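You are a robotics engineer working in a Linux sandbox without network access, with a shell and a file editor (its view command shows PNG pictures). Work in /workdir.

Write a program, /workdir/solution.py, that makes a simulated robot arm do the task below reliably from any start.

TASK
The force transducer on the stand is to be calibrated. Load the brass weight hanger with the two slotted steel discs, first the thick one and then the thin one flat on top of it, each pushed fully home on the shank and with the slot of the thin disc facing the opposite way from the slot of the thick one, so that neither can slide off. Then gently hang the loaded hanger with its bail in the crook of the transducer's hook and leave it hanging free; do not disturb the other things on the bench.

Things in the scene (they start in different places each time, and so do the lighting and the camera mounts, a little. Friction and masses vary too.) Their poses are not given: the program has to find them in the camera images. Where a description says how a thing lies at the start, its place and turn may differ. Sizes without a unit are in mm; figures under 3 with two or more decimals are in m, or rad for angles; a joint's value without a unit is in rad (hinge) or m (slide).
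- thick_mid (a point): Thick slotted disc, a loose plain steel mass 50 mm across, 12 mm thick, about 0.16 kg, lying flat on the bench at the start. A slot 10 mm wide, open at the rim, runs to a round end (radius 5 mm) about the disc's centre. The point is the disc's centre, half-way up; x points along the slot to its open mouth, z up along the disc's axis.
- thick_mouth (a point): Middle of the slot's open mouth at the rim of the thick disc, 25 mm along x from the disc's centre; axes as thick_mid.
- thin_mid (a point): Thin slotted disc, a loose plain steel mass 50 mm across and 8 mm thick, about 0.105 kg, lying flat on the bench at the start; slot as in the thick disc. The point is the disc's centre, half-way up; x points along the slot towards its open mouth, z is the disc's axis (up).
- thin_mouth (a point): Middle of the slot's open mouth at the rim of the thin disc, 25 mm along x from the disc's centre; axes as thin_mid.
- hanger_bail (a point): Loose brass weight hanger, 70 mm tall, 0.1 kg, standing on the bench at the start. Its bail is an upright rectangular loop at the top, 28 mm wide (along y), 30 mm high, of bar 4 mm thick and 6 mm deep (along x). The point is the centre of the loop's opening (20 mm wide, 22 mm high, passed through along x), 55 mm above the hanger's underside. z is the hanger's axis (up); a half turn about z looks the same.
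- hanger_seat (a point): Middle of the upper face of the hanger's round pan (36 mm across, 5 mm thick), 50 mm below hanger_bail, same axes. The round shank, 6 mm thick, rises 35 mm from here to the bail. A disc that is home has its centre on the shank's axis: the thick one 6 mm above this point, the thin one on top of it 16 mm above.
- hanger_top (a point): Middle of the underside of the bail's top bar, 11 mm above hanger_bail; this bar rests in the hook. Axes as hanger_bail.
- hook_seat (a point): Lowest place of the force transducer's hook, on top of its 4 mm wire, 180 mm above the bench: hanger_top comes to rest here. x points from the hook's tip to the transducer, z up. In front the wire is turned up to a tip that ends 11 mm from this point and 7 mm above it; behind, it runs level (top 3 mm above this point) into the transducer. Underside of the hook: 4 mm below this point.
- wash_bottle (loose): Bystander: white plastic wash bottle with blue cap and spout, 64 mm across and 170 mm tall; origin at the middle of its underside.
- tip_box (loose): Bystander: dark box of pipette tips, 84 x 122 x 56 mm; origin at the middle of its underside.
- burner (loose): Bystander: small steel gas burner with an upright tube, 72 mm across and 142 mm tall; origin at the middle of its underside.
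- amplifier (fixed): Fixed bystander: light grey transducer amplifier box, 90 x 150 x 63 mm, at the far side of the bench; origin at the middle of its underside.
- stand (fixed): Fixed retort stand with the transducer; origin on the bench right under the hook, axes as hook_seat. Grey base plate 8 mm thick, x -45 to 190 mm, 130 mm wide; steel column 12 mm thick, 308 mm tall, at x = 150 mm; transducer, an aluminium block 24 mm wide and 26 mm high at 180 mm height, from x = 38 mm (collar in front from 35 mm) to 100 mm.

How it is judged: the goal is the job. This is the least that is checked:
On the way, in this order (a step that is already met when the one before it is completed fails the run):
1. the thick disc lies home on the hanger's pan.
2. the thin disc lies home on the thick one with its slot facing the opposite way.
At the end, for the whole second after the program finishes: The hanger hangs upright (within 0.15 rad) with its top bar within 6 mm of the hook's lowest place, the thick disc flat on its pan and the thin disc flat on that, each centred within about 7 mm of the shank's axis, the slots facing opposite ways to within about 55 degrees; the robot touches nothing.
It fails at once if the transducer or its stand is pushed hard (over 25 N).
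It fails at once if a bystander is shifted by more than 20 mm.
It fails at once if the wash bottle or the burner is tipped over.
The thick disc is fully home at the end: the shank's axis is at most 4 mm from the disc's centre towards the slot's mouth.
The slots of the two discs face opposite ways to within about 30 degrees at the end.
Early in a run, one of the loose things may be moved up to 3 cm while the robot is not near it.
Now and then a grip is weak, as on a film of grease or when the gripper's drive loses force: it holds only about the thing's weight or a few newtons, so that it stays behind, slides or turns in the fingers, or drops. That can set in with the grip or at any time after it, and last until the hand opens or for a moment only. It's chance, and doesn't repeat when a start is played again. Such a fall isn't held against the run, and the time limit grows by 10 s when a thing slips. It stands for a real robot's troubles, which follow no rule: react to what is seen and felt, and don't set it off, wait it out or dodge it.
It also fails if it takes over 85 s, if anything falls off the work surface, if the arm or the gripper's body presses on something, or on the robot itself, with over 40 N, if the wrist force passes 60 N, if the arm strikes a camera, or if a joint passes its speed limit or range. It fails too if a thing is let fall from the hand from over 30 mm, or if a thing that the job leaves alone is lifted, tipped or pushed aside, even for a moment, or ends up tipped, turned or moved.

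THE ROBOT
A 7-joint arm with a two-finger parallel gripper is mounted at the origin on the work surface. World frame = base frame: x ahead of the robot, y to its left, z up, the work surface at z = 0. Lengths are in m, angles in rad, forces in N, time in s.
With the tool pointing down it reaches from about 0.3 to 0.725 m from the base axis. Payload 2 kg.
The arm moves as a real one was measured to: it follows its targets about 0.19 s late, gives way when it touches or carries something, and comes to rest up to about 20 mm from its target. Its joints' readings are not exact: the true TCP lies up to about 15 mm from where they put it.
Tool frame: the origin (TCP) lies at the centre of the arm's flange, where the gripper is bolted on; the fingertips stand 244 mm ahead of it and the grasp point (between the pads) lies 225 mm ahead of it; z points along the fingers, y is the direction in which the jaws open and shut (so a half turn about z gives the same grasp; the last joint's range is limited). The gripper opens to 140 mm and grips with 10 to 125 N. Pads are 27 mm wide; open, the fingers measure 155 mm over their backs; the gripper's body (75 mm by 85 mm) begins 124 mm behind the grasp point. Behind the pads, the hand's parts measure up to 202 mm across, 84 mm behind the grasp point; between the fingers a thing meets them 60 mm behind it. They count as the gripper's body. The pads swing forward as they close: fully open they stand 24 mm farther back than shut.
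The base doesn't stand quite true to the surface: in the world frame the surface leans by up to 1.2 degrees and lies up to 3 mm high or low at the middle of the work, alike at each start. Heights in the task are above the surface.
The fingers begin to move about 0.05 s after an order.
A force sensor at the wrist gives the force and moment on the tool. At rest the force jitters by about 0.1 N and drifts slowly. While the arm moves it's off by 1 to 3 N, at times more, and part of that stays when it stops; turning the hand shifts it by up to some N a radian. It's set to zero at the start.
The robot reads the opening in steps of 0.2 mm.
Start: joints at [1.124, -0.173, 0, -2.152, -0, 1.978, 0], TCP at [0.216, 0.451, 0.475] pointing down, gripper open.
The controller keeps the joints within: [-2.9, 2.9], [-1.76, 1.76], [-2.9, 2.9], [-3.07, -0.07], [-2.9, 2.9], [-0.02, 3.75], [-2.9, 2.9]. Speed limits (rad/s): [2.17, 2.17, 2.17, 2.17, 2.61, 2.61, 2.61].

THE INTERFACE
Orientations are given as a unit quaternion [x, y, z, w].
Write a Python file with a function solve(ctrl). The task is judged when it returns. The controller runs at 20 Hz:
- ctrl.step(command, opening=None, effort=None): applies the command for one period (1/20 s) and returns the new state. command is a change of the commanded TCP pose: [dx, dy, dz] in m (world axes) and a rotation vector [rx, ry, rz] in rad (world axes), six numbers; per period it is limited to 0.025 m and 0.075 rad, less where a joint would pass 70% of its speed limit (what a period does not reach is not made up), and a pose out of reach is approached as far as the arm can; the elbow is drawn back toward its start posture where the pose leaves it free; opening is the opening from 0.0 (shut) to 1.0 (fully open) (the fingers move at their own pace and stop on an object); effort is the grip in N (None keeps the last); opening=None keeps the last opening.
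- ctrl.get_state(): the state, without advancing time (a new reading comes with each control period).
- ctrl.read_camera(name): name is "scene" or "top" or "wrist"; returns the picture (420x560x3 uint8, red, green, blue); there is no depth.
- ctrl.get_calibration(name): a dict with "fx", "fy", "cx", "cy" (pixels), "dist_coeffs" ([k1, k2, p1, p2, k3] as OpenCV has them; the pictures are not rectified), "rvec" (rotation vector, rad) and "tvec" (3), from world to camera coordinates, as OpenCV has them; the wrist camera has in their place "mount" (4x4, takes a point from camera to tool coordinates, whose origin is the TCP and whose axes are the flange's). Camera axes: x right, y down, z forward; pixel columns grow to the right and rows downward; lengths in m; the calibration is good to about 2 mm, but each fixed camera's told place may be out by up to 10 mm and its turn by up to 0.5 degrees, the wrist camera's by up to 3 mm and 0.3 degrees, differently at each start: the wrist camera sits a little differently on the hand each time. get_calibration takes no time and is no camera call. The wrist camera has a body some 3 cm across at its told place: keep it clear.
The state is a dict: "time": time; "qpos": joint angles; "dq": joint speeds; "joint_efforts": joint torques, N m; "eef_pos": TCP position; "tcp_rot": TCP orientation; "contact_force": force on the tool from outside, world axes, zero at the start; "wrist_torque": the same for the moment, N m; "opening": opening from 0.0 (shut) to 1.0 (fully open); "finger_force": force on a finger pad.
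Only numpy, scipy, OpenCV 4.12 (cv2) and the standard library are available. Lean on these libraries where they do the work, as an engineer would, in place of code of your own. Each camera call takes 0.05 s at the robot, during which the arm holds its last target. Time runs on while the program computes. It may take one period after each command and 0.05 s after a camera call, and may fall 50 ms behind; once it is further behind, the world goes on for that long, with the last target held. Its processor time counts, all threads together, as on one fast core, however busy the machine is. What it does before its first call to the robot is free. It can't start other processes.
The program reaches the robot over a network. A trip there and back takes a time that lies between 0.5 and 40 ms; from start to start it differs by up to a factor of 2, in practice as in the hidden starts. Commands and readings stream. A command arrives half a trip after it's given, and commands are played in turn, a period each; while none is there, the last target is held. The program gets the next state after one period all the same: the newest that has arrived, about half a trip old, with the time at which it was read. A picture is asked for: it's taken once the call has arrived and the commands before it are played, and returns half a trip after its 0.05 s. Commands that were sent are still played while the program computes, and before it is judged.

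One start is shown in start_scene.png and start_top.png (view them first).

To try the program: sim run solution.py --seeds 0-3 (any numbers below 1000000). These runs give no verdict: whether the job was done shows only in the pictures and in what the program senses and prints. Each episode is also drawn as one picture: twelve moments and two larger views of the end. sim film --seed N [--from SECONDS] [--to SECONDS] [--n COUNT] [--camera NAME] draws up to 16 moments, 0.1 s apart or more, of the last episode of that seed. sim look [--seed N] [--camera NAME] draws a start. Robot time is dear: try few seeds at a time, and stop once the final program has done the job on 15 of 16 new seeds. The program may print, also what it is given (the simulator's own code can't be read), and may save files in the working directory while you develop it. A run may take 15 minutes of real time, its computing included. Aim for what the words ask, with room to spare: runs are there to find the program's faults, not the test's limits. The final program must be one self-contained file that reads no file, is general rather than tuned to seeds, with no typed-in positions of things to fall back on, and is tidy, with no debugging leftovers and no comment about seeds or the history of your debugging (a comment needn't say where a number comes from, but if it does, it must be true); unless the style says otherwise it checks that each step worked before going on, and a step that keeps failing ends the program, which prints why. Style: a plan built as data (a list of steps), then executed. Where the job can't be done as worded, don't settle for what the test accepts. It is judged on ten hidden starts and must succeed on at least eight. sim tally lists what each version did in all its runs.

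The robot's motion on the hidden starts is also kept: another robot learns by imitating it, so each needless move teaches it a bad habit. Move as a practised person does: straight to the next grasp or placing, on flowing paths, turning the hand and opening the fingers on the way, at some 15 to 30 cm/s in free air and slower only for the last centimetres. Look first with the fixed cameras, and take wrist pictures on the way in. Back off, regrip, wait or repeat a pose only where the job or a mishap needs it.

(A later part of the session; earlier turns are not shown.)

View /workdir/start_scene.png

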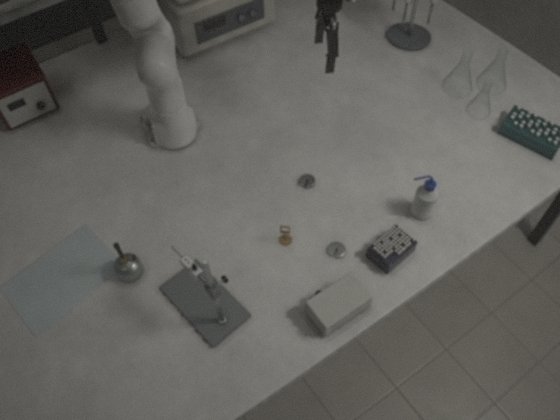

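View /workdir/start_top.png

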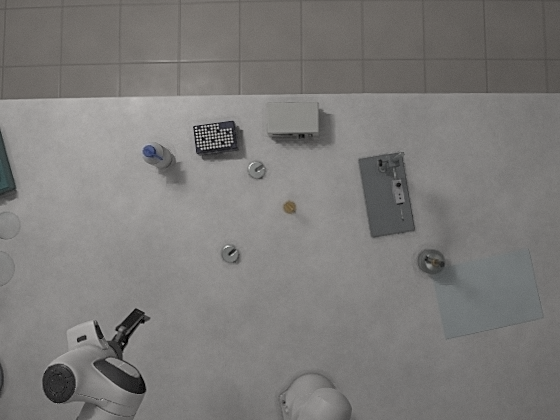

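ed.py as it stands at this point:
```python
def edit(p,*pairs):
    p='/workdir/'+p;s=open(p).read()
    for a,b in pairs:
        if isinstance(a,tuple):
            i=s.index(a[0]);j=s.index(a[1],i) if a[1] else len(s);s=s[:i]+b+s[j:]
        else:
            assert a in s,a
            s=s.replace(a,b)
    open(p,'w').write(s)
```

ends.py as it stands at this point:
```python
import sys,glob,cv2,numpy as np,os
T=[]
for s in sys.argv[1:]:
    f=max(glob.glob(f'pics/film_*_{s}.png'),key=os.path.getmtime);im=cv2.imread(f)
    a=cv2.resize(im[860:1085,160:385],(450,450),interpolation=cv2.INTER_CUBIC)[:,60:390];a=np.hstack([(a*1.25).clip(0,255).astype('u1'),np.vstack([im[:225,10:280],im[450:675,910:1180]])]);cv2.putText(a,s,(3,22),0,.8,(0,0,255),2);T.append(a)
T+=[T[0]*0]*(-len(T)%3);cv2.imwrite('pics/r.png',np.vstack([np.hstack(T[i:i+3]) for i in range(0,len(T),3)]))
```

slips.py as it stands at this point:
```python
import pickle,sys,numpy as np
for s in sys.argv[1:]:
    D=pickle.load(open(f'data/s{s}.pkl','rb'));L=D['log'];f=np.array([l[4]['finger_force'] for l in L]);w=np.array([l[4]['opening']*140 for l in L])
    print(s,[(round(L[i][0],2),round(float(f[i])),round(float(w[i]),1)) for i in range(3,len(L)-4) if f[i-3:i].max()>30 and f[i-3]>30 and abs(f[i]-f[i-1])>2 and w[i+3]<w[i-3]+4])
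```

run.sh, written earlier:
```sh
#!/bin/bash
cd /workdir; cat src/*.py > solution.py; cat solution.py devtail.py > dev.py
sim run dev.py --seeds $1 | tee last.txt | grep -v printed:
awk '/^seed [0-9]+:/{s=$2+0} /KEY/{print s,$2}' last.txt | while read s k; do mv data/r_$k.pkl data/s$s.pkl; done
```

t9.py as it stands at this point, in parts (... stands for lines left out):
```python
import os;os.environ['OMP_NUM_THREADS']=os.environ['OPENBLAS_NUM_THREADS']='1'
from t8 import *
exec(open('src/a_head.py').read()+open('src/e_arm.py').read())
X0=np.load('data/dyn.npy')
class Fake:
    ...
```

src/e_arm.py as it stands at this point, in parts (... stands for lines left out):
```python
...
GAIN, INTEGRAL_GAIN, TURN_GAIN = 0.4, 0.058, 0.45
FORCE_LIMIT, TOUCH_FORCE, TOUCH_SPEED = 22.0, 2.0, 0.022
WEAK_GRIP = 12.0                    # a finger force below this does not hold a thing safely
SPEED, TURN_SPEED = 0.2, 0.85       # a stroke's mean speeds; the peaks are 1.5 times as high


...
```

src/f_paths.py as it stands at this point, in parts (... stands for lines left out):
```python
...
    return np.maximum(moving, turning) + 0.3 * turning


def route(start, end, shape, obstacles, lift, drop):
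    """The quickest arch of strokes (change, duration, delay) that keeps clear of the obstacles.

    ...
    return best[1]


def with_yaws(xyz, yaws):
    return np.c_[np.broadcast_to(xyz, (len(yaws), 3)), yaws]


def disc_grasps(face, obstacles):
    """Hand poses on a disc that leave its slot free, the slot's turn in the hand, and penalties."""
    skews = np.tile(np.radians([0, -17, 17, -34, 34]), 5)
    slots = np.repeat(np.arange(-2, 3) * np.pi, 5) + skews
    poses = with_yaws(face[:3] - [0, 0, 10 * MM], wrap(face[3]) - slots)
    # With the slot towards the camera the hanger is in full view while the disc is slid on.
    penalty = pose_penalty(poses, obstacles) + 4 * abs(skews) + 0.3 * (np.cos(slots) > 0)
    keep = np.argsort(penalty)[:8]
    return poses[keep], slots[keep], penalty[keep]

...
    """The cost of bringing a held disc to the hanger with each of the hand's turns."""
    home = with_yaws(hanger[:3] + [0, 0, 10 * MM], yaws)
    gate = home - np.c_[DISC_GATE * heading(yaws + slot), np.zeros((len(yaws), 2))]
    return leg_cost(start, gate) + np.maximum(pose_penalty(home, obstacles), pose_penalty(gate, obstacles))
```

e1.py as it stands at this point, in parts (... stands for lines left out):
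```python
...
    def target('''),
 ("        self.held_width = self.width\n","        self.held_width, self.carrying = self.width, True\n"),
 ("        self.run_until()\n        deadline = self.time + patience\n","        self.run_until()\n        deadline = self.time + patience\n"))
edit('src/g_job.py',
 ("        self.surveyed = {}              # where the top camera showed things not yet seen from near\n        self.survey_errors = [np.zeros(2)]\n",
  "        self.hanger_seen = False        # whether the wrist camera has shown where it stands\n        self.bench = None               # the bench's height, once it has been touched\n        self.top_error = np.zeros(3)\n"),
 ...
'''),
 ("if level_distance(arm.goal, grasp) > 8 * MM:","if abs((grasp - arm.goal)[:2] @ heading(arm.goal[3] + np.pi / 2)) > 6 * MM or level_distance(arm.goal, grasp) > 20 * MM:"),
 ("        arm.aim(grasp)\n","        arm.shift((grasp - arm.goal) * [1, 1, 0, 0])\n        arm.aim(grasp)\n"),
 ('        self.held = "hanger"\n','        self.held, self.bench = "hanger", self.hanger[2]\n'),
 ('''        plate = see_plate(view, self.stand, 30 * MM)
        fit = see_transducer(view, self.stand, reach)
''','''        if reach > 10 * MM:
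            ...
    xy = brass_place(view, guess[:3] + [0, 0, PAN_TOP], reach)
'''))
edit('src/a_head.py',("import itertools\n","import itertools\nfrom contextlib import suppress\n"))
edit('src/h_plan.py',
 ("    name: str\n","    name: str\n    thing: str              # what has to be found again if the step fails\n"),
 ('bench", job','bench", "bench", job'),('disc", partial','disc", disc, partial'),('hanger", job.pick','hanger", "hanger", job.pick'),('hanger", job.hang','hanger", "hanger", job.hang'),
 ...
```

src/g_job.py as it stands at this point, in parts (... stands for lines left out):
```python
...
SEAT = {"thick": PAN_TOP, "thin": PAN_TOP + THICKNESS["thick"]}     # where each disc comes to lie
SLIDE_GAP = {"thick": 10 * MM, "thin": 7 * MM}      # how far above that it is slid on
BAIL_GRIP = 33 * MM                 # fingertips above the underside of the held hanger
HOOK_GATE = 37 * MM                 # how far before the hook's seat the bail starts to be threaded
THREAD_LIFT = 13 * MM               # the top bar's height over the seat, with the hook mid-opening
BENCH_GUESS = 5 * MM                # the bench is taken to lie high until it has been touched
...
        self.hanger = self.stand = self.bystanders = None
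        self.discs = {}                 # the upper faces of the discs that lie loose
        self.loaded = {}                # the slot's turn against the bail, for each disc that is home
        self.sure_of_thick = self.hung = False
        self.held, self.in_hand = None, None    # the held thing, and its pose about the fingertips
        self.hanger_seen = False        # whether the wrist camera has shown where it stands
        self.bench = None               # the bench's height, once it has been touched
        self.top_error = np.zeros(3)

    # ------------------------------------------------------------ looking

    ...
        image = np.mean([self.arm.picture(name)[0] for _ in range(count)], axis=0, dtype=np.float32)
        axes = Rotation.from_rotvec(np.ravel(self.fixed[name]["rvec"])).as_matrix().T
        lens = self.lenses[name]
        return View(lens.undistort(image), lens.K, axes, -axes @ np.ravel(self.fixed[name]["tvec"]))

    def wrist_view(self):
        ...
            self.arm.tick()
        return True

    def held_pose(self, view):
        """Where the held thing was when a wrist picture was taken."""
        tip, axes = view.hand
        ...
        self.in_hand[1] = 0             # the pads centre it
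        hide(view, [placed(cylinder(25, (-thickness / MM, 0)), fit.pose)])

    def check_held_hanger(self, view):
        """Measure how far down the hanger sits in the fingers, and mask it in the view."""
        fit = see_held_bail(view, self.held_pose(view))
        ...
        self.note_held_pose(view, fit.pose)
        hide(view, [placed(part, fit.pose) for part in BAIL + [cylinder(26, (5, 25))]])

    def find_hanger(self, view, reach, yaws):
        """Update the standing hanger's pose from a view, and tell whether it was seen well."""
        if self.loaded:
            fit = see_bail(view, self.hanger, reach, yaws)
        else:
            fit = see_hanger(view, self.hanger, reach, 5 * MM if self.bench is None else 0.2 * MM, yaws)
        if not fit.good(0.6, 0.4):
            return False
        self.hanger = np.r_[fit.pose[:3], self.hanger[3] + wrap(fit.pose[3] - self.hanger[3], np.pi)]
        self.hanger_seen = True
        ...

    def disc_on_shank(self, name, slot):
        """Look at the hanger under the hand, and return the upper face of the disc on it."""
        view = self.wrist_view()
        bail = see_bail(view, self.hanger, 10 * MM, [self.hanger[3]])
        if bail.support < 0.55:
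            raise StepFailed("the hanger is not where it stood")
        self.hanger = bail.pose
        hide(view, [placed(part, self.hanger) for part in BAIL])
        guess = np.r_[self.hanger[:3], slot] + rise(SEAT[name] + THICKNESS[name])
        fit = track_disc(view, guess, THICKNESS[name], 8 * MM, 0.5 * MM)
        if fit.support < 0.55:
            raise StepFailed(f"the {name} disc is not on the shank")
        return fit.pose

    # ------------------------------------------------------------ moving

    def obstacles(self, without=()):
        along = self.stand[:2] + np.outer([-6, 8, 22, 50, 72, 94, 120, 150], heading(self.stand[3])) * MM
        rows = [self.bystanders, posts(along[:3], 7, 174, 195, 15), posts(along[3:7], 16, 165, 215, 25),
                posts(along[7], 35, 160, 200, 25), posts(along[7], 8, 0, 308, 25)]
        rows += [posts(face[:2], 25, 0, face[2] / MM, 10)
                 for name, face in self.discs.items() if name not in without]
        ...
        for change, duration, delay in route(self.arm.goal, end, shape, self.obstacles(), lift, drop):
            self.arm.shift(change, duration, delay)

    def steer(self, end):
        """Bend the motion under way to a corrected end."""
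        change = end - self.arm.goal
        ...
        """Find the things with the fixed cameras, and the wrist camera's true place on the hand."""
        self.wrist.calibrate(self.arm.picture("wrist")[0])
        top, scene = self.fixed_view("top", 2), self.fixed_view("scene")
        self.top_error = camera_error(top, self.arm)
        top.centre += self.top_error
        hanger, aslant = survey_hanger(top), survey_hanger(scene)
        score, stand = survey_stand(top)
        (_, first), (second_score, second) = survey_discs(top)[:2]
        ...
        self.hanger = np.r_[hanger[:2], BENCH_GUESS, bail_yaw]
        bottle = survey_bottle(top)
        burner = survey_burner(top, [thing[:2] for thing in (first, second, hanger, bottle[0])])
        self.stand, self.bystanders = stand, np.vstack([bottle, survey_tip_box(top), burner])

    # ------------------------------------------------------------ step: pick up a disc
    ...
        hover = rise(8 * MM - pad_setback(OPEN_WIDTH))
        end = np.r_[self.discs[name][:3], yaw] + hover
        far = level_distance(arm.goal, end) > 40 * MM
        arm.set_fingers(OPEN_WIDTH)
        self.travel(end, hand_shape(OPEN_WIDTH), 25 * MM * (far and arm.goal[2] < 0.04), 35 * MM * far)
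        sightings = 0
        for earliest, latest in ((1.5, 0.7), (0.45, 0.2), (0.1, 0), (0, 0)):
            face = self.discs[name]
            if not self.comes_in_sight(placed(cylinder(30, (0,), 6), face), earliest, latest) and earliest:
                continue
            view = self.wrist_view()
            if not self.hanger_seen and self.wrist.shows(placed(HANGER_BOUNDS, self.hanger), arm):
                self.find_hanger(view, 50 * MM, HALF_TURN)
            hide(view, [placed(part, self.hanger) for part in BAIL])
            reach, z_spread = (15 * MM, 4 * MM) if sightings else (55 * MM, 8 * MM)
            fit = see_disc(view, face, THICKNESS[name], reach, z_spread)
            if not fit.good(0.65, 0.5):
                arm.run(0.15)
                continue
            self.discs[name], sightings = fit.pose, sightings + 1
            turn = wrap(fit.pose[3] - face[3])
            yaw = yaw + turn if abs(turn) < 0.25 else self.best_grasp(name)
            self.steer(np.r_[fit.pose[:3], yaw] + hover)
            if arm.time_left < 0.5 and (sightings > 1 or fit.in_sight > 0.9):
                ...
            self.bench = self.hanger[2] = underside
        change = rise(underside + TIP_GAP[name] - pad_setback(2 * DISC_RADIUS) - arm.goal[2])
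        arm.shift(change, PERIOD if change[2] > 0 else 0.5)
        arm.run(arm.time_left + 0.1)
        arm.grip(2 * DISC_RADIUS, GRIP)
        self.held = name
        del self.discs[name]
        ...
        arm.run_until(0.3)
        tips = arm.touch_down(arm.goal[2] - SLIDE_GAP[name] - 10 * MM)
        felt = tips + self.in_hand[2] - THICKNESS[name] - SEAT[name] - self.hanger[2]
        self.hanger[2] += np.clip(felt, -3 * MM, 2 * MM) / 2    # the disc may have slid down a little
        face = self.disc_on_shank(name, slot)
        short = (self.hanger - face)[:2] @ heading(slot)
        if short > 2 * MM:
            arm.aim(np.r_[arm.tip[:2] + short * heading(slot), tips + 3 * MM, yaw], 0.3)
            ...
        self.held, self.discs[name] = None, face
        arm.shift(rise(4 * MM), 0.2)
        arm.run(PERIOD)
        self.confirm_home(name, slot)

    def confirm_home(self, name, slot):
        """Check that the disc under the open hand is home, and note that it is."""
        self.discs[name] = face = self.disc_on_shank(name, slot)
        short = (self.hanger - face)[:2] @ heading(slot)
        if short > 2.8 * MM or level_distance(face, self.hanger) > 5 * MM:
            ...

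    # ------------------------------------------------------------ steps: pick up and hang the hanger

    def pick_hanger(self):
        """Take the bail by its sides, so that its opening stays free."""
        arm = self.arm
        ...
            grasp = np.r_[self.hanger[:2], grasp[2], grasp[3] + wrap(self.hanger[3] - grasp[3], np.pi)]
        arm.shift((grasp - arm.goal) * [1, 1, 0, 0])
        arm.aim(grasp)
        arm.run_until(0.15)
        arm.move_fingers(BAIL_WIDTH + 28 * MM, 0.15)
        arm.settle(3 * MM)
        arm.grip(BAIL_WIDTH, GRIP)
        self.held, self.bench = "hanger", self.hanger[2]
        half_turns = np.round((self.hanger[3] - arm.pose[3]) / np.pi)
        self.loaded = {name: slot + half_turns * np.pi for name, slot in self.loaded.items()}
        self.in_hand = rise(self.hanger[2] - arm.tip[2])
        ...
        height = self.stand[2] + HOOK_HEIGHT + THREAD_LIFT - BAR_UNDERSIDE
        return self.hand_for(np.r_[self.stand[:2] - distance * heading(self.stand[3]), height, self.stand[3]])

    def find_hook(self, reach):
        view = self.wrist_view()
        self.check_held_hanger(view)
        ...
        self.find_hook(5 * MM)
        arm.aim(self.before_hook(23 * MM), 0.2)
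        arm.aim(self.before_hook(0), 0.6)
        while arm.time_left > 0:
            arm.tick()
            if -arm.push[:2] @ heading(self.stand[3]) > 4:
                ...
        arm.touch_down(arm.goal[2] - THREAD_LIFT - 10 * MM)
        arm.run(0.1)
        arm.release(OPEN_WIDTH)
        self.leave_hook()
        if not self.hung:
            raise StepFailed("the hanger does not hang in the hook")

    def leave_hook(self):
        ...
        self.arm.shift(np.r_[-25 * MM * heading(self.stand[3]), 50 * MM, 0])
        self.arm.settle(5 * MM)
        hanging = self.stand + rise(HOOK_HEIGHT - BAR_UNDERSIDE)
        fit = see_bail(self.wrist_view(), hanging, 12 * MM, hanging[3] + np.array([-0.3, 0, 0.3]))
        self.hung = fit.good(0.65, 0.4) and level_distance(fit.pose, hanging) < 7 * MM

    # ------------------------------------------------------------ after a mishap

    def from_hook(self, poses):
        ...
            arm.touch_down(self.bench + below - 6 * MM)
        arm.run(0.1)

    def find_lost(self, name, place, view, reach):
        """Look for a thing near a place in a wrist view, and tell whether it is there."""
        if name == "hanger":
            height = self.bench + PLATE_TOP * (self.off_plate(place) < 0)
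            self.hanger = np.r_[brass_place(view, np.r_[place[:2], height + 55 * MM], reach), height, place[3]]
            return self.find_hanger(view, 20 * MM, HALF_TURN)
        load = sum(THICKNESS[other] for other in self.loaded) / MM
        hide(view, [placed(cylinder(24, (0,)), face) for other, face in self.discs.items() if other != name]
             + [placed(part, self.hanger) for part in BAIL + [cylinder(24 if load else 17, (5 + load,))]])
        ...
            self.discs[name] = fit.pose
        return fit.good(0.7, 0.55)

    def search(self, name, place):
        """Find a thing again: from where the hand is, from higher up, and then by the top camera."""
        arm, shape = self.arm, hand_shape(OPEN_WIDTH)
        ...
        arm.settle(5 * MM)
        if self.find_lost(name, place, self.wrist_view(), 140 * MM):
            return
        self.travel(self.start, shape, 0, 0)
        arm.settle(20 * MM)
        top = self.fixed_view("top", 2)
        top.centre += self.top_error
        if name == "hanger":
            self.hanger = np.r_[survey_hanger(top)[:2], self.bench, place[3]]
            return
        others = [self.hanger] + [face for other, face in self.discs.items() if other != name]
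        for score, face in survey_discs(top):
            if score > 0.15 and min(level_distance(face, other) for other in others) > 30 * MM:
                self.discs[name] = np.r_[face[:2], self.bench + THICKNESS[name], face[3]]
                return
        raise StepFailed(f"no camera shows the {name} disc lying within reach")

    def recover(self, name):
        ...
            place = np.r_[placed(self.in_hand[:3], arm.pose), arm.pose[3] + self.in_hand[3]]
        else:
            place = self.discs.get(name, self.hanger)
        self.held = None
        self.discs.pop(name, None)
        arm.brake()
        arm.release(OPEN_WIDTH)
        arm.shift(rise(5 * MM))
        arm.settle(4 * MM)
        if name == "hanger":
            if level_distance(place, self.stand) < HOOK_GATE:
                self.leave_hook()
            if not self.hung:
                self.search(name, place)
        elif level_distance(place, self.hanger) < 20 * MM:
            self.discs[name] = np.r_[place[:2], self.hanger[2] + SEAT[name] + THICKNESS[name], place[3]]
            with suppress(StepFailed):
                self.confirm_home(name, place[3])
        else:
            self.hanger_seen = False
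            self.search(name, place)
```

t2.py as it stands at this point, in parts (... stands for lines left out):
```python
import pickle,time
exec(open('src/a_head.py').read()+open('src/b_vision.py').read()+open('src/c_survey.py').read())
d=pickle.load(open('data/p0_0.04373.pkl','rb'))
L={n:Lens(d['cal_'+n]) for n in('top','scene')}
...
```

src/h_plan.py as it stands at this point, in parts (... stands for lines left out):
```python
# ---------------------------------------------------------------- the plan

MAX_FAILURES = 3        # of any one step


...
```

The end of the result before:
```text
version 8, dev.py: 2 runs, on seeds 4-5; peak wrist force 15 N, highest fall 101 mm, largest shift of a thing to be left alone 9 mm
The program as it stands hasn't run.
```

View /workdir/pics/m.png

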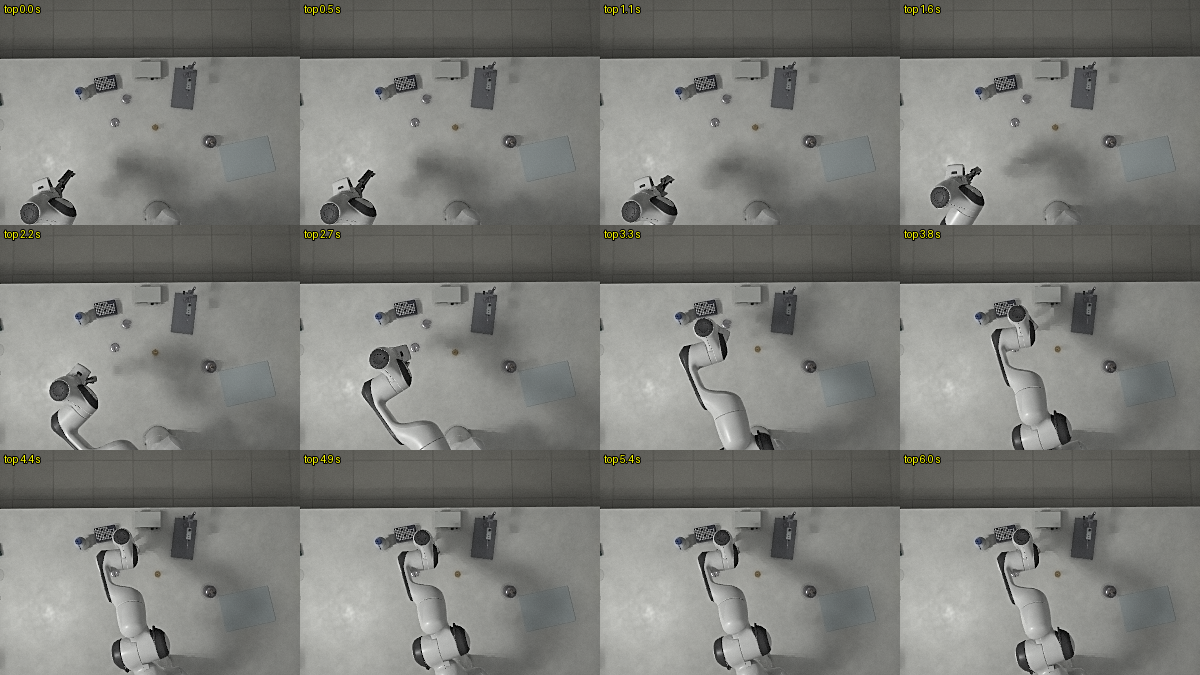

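```bash
cd /workdir; cat > e2.py <<'E'
from ed import edit
edit('src/e_arm.py',("SPEED, TURN_SPEED = 0.2, 0.85 ","SPEED, TURN_SPEED = 0.185, 0.85"))
edit('src/f_paths.py',
 (("def route(","def with_yaws"),'''def arches(start, end, lift, drop):
    """Ways from pose to pose as lists of strokes (change, duration, delay), the best first.

    They rise at least lift above the start and come down at least drop onto the end.
    """
    across = (end - start) * [1, 1, 0, 1]
    t_across, climb, ways = stroke_time(across), rise(end[2] - start[2] - lift), []
    if climb[2] > 50 * MM:
        # A thing bound for a high place is kept low for the first part of the way.
        t_climb = stroke_time(climb)
        for margin in (0.1, 0.3, 0.5):
            t_both = max(1.1 * t_across, t_climb + margin)
            yield [(rise(lift), 0.45, 0), (across, t_both, 0.2), (climb, t_climb, 0.2 + t_both - margin - t_climb)]
    for top in max(start[2] + lift, end[2] + drop) + np.array([0, 15, 30, 45, 60, 80, 110, 150, 200]) * MM:
        up, down = rise(top - start[2]), rise(end[2] - top)
        t_up, t_down = (stroke_time(c) if abs(c[2]) > MM else PERIOD for c in (up, down))
        for early, late, ease in itertools.product((0.3, 0.55, 0.85), (0.3, 0.55, 0.85), (0.5, 0)):
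            total = max(early * t_up + t_across + late * t_down, t_up + t_down)
            rising, sinking = max(t_up, ease * total), max(t_down, ease * total)
            ways.append((total + 5 * top - 0.1 * ease, [(up, rising, 0), (across, t_across, early * t_up),
                                                        (down, sinking, total - sinking)]))
    for _, strokes in sorted(ways, key=lambda way: way[0]):
        yield strokes


def route(start, end, shape, obstacles, lift, drop):
    """The best arch that keeps clear of the obstacles, or else the one that comes nearest to it."""
    wanted = np.minimum(obstacles[:, 5], clearances([start, end], shape, obstacles).min(0) - 2.5 * MM)
    best = (-np.inf, None)
    for strokes in arches(start, end, lift, drop):
        times = np.linspace(0, max(duration + delay for _, duration, delay in strokes), 32)[:, None]
        path = start + sum(change * ease_in_out((times - delay) / duration)
                           for change, duration, delay in strokes)
        slack = (clearances(path, shape, obstacles) - wanted).min()
        if slack >= 0:
            return strokes
        best = max(best, (slack, strokes), key=lambda item: item[0])
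    return best[1]


'''),
 ("[0, -17, 17, -34, 34]","[0, -15, 15, -30, 30]"),
 (("    # With the slot towards","    keep = np.argsort"),'''    # With the slot away from the camera the hanger shows only between the fingers, or not at all.
    hidden = (np.cos(slots) > 0) * (0.3 + 2.0 * ((skews > 0) | (skews < -0.4)))
    penalty = pose_penalty(poses, obstacles) + 4 * abs(skews) + hidden
'''),
 ("    return leg_cost(start, gate) + np.maximum(pose_penalty(home, obstacles), pose_penalty(gate, obstacles))",
  "    way = (hanger - start)[:2]\n    over_the_top = heading(yaws + slot) @ way < -0.3 * np.linalg.norm(way)\n    return (leg_cost(start, gate) + 0.6 * over_the_top\n            + np.maximum(pose_penalty(home, obstacles), pose_penalty(gate, obstacles)))"))
edit('src/g_job.py',
 ("HOOK_GATE = 37 * MM ","HOOK_GATE = 48 * MM "),
 ("posts(along[3:7], 16, 165, 215, 25)","posts(along[3:7], 15, 165, 215, 18)"),
 ("posts(along[7], 35, 160, 200, 25), posts(along[7], 8, 0, 308, 25)","posts(along[7], 35, 160, 200, 18), posts(along[7], 8, 0, 308, 20)"),
 ("        if not fit.good(0.6, 0.4):\n            return False","        if not (fit.good(0.62, 0.4) or fit.good(0.85, 0.22)):\n            return False"),
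 ("    def held_pose",'''    def glance(self):
        """Look with the top camera whether a loose thing has been moved since the survey."""
        top = self.fixed_view("top")
        for name, find in (("bottle", survey_bottle), ("tip box", survey_tip_box)):
            now = find(top)
            if level_distance(now.mean(0), self.bystanders[name].mean(0)) < 45 * MM:
                self.bystanders[name] = now
        with suppress(StepFailed):      # the arm may hide the hanger
            now = survey_hanger(top)
            if not self.loaded and 12 * MM < level_distance(now, self.hanger) < 45 * MM:
                self.hanger[:2], self.hanger_seen = now[:2], False

    def held_pose'''),
 ("        return View(lens.undistort(image), lens.K, axes, -axes @ np.ravel(self.fixed[name][\"tvec\"]))","        centre = self.camera_shifts.get(name, 0) - axes @ np.ravel(self.fixed[name][\"tvec\"])\n        return View(lens.undistort(image), lens.K, axes, centre)"),
 ("        self.top_error = np.zeros(3)\n","        self.camera_shifts = {}         # corrections to the fixed cameras' told places\n"),
 ("        self.top_error = camera_error(top, self.arm)\n        top.centre += self.top_error\n","        shift = camera_error(top, self.arm)\n        top.centre += shift\n"),
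 ("        top.centre += self.top_error\n",""),
 ("        self.stand, self.bystanders = stand, np.vstack([bottle, survey_tip_box(top), burner])",'        self.bystanders = {"bottle": bottle, "tip box": survey_tip_box(top), "burner": burner}\n        self.stand, self.camera_shifts["top"] = stand, shift'),
 ("rows = [self.bystanders,","rows = [*self.bystanders.values(),"),
 ("        arm.run(arm.time_left + 0.1)\n","        arm.run(arm.time_left + PERIOD)\n        self.glance()\n"),
 ("        self.confirm_home(name, slot)\n\n","        self.confirm_home(name, slot)\n        if self.discs:\n            self.glance()\n\n"),
 ("    def steer(",'''    def require_room(self, grasp, name):
        if clearances(grasp, hand_shape(OPEN_WIDTH), self.obstacles(("hanger", *THICKNESS))).min() < -8 * MM:
            raise Hopeless(f"the hand has no room to grasp the {name} without pushing something")

    def steer('''),
 ("        arm.set_fingers(OPEN_WIDTH)\n        self.travel(end","        self.require_room(end, f\"{name} disc\")\n        arm.set_fingers(OPEN_WIDTH)\n        self.travel(end"),
 (("    def pick_hanger","        arm.run_until(0.15)"),'''    def reach_hanger(self, yaw):
        """Bring the open hand over the hanger, unless the bail is between the fingers already."""
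        arm = self.arm
        ahead, aside = abs((self.hanger - arm.goal)[:2] @ yaw_matrix(arm.goal[3])[:2, :2])
        if ahead > 20 * MM or aside > 6 * MM:
            self.travel(np.r_[self.hanger[:3], yaw] + rise(HANGER_HEIGHT + 10 * MM), hand_shape(OPEN_WIDTH), 0, 0)
            arm.settle(8 * MM)
            if not self.find_hanger(self.wrist_view(), 25 * MM, HALF_TURN):
                raise StepFailed("the wrist camera does not show the hanger standing")
        arm.aim(np.r_[self.hanger[:2], arm.goal[2:]])

    def square_stack(self):
        """Press both discs home at once, by closing the fingers on them along their slots."""
        arm, wide = self.arm, 95 * MM
        grasps = with_yaws(self.hanger[:3] + [0, 0, PAN_TOP + 3 * MM],
                           wrap(self.hanger[3] + self.loaded["thick"], np.pi) + np.arange(-1.5, 2) * np.pi)
        grasp = grasps[np.argmin(leg_cost(arm.goal, grasps) + pose_penalty(grasps, self.obstacles(["hanger"])))]
        self.require_room(grasp, "discs")
        self.reach_hanger(grasp[3])
        arm.move_fingers(wide, 0.2)
        arm.aim(np.r_[self.hanger[:2], grasp[2:]])
        arm.settle(2 * MM)
        arm.move_fingers(OPEN_WIDTH, 0.3)
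        arm.grip(2 * DISC_RADIUS, GRIP)
        arm.release(OPEN_WIDTH)
        if not self.find_hanger(self.wrist_view(), 12 * MM, HALF_TURN):
            raise StepFailed("the wrist camera does not show the hanger standing")
        self.shaken = False

    def pick_hanger(self):
        """Take the bail by its sides, so that its opening stays free."""
        arm = self.arm
        if self.shaken:
            self.square_stack()
        costs, grasps = self.cost_of_hanging(arm.goal[3:])
        grasp = grasps[costs.argmin()]
        self.require_room(grasp, "hanger")
        self.reach_hanger(grasp[3])
        arm.aim(np.r_[self.hanger[:2], grasp[2], grasp[3] + wrap(self.hanger[3] - grasp[3], np.pi)])
'''),
 ("        self.sure_of_thick = self.hung = False\n","        self.sure_of_thick = self.hung = False\n        self.shaken = False             # whether the loaded hanger has fallen, which loosens the discs\n"),
 ('        self.held, self.bench = "hanger", self.hanger[2]\n','        self.held = "hanger"\n'),
 ("    # the disc may have slid down a little\n","    # the disc may have slid down a little\n        self.bench = self.hanger[2] - PLATE_TOP * (self.off_plate(self.hanger) < 0)\n"),
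 (("    def find_hook","        while arm.time_left > 0:"),'''    def view_past_hanger(self):
        """A wrist view with the hanger masked, once it has shown how far down the hanger sits."""
        view = self.wrist_view()
        fit = see_held_bail(view, self.held_pose(view))
        if fit.support < 0.5:
            raise StepFailed("the hanger has turned in the fingers")
        self.note_held_pose(view, fit.pose)
        hide(view, [placed(part, fit.pose) for part in BAIL + [cylinder(26, (5, 25))]])
        return view

    def hang(self):
        """Carry the hanger to the hook, thread the bail over its tip and let it down."""
        arm, near = self.arm, 22 * MM
        self.stand[2] = self.bench
        self.travel(self.before_hook(HOOK_GATE), hand_shape(BAIL_WIDTH, (-33, -8)), 18 * MM, 0)
        arm.run_until(0.3)
        arm.carrying = False
        arm.run_until()
        plate = see_plate(view := self.view_past_hanger(), self.stand, 30 * MM)
        if plate.good(0.5, 0.25):
            self.stand[:2] = view.at_height(plate.pose[:3], self.stand[2])[:2]
        arm.aim(self.before_hook(near + 4 * MM), 0.35)
        arm.run(0.45)
        hook = see_transducer(self.view_past_hanger(), self.stand, 13 * MM)
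        if not hook.good(0.65, 0.2):
            raise StepFailed("the wrist camera does not show the hook")
        self.stand = hook.pose
        arm.aim(self.before_hook(near), 0.25)
        arm.run(0.1 if np.linalg.norm(arm.goal - arm.sent) < 8 * MM else 0.4)
        arm.aim(self.before_hook(0), 0.55)
'''),
 (("    def check_held_hanger","    def find_hanger"),""),
 ("        self.leave_hook()\n        if not self.hung:\n            raise","        self.leave_hook()\n        if not self.hung:\n            raise"),
 (("        fit = see_bail(self.wrist_view(), hanging","    # ------------------------------------------------------------ after"),'''        view = self.wrist_view()
        fit = see_bail(view, hanging, 12 * MM, hanging[3] + np.array([-0.3, 0, 0.3]))
        self.hung = fit.good(0.65, 0.4) and level_distance(fit.pose, hanging) < 8 * MM
        if self.hung and not self.shows_load(view, fit.pose):
            raise Hopeless("the hanger hangs in the hook, but its discs are not seen on it")

    def shows_load(self, view, hanger):
        """Whether a view shows a disc on the hanger, where the thin one belongs."""
        hide(view, [placed(part, hanger) for part in BAIL])
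        face = hanger + rise(SEAT["thin"] + THICKNESS["thin"])
        return see_disc(view, face, THICKNESS["thin"], 15 * MM, MM).good(0.55, 0.2)

'''),
 (("    def find_lost","        load = sum(THICKNESS[other]"),'''    def find_fallen_hanger(self, place, view, reach):
        """Look for the hanger standing near a place, and for discs that it has shed."""
        xy = brass_place(view, np.r_[place[:2], self.bench + 45 * MM], reach)
        guess = np.r_[xy, self.bench + PLATE_TOP * (self.off_plate(xy) < 0), 0]
        fit = max(see_hanger(view, guess, 40 * MM, MM, HALF_TURN), see_bail(view, guess, 22 * MM, HALF_TURN),
                  key=lambda fit: fit.support * (fit.in_sight > 0.7))
        if not fit.good(0.72, 0.7):
            return False
        self.hanger = np.r_[fit.pose[:3], place[3] + wrap(fit.pose[3] - place[3], np.pi)]
        if self.shaken:
            hide(view, [placed(part, self.hanger) for part in HANGER])
            chart = Chart(view, np.r_[self.hanger[:2], self.bench + 10 * MM], 0.2, 1.6 * MM)
            aside = (chart.distance_from(self.hanger[:2]) > 30 * MM) & (chart.clear > 0.99)
            shed = [face for score, face in find_discs(chart, aside, 4, 0.5)[:2] if score > 0.42]
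            for name, face in zip(("thin", "thick"), shed):
                self.loaded.pop(name, None)
                self.discs[name], self.shaken, self.sure_of_thick = face, False, name == "thin"
        return True

    def find_lost(self, name, place, view, reach):
        """Look for a thing near a place in a wrist view, and tell whether it is there."""
        hide(view, [placed(np.vstack([cylinder(36, (0, 30)), cylinder(10, (142,))]),
                           np.r_[self.bystanders["burner"][0, :2], self.bench, 0])])
        if name == "hanger":
            return self.find_fallen_hanger(place, view, reach)
'''),
 ("            self.hanger = np.r_[survey_hanger(top)[:2], self.bench, place[3]]\n            return\n","            place = np.r_[survey_hanger(top)[:2], self.bench, place[3]]\n            if self.find_from_above(name, place):\n                return\n            raise Hopeless(\"the hanger is not standing upright\")\n"),
 (("    def search(","        self.travel(self.start"),'''    def find_from_above(self, name, place):
        arm = self.arm
        xy = place[:2] + 30 * MM * heading(arm.goal[3])
        lookouts = np.array([[*xy, height, arm.goal[3]] for height in (0.11, 0.24)])
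        self.travel(lookouts[pose_penalty(lookouts, self.obstacles()).argmin()], hand_shape(OPEN_WIDTH), 0, 0)
        arm.settle(5 * MM)
        return self.find_lost(name, place, self.wrist_view(), 150 * MM)

    def search(self, name, place):
        """Find a thing again: from where the hand is, from higher up, and then by the top camera."""
        arm, shape = self.arm, hand_shape(OPEN_WIDTH)
        if self.find_lost(name, place, self.wrist_view(), 80 * MM) or self.find_from_above(name, place):
            return
'''),
 ('raise StepFailed(f"no camera shows','raise Hopeless(f"no camera shows'),
 ("        self.held = None\n        self.discs.pop","        self.shaken |= self.held == \"hanger\" and place[2] > self.bench + 15 * MM\n        self.held = None\n        self.discs.pop"),
 ("if level_distance(place, self.stand) < HOOK_GATE:","if level_distance(place, self.stand) < 30 * MM:"),
 ("            self.hanger_seen = False\n            self.search","            self.search"),
)
edit('src/a_head.py',("def wrap(",'class Hopeless(Exception):\n    """The job cannot be finished from the state that it is in."""\n\n\ndef wrap('))
edit('src/h_plan.py',(("def solve",None),'''def execute(plan, job):
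    """Do the first step whose result does not stand, until none is left."""
    while step := next((step for step in plan if not step.done()), None):
        try:
            step.action()
        except StepFailed as failure:
            print(f"Could not {step.name}: {failure}.")
            job.recover(step.thing)
            step.failures += 1
            if step.failures >= MAX_FAILURES and not step.done():
                raise Hopeless(f"the step '{step.name}' keeps failing") from failure


def solve(ctrl):
    job = Job(ctrl)
    try:
        execute(build_plan(job), job)
    except (Hopeless, StepFailed) as reason:
        print(f"Giving up: {reason}.")
    else:
        print("The loaded hanger hangs in the hook.")
'''),("MAX_FAILURES = 3","MAX_FAILURES = 4"))
E
python3 e2.py; rm inject.json; ./run.sh 5-9; python3 ends.py 5 6 7 8 9; python3 slips.py 5 6 7 8 9; sim tally | tail -2
```

View /workdir/pics/r.png

```text
seed 5: ran (24.82 s, 0.41 s of it while the program computed)
  peaks (forces smoothed over 0.04 s; joint_speed as a share of its limit): {'wrist_N': 9.45, 'joint_speed': 0.56}
    KEY 0.05032
    23.46 PRINT The loaded hanger hangs in the hook.
seed 6: ran (25.16 s, 0.42 s of it while the program computed)
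  peaks (forces smoothed over 0.04 s; joint_speed as a share of its limit): {'wrist_N': 9.86, 'joint_speed': 0.4}
    KEY 0.02312
    23.79 PRINT The loaded hanger hangs in the hook.
seed 7: ran (26.17 s, 0.41 s of it while the program computed)
  peaks (forces smoothed over 0.04 s; joint_speed as a share of its limit): {'wrist_N': 9.62, 'joint_speed': 0.44}
    KEY 0.04333
     4.75 FEEL [11.9  8. ]
    24.86 PRINT The loaded hanger hangs in the hook.
seed 8: ran (23.48 s, 0.34 s of it while the program computed)
  peaks (forces smoothed over 0.04 s; joint_speed as a share of its limit): {'wrist_N': 7.88, 'joint_speed': 0.39}
    KEY 0.01317
    22.17 PRINT The loaded hanger hangs in the hook.
seed 9: ran (24.09 s, 0.41 s of it while the program computed)
  peaks (forces smoothed over 0.04 s; joint_speed as a share of its limit): {'wrist_N': 10.17, 'joint_speed': 0.46}
    KEY 0.06286
    22.73 PRINT The loaded hanger hangs in the hook.
seed 5 drawn, picture: /workdir/pics/film_19_5.png
seed 6 drawn, picture: /workdir/pics/film_19_6.png
seed 7 drawn, picture: /workdir/pics/film_19_7.png
seed 8 drawn, picture: /workdir/pics/film_19_8.png
seed 9 drawn, picture: /workdir/pics/film_19_9.png
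5 run
5 [(20.86, 37, 26.2)]
6 []
7 []
8 []
9 []
version 9, dev.py: 5 runs, on seeds 5-9; peak wrist force 10 N, highest fall 2 mm, largest shift of a thing to be left alone 0 mm
The program as it stands hasn't run.
```

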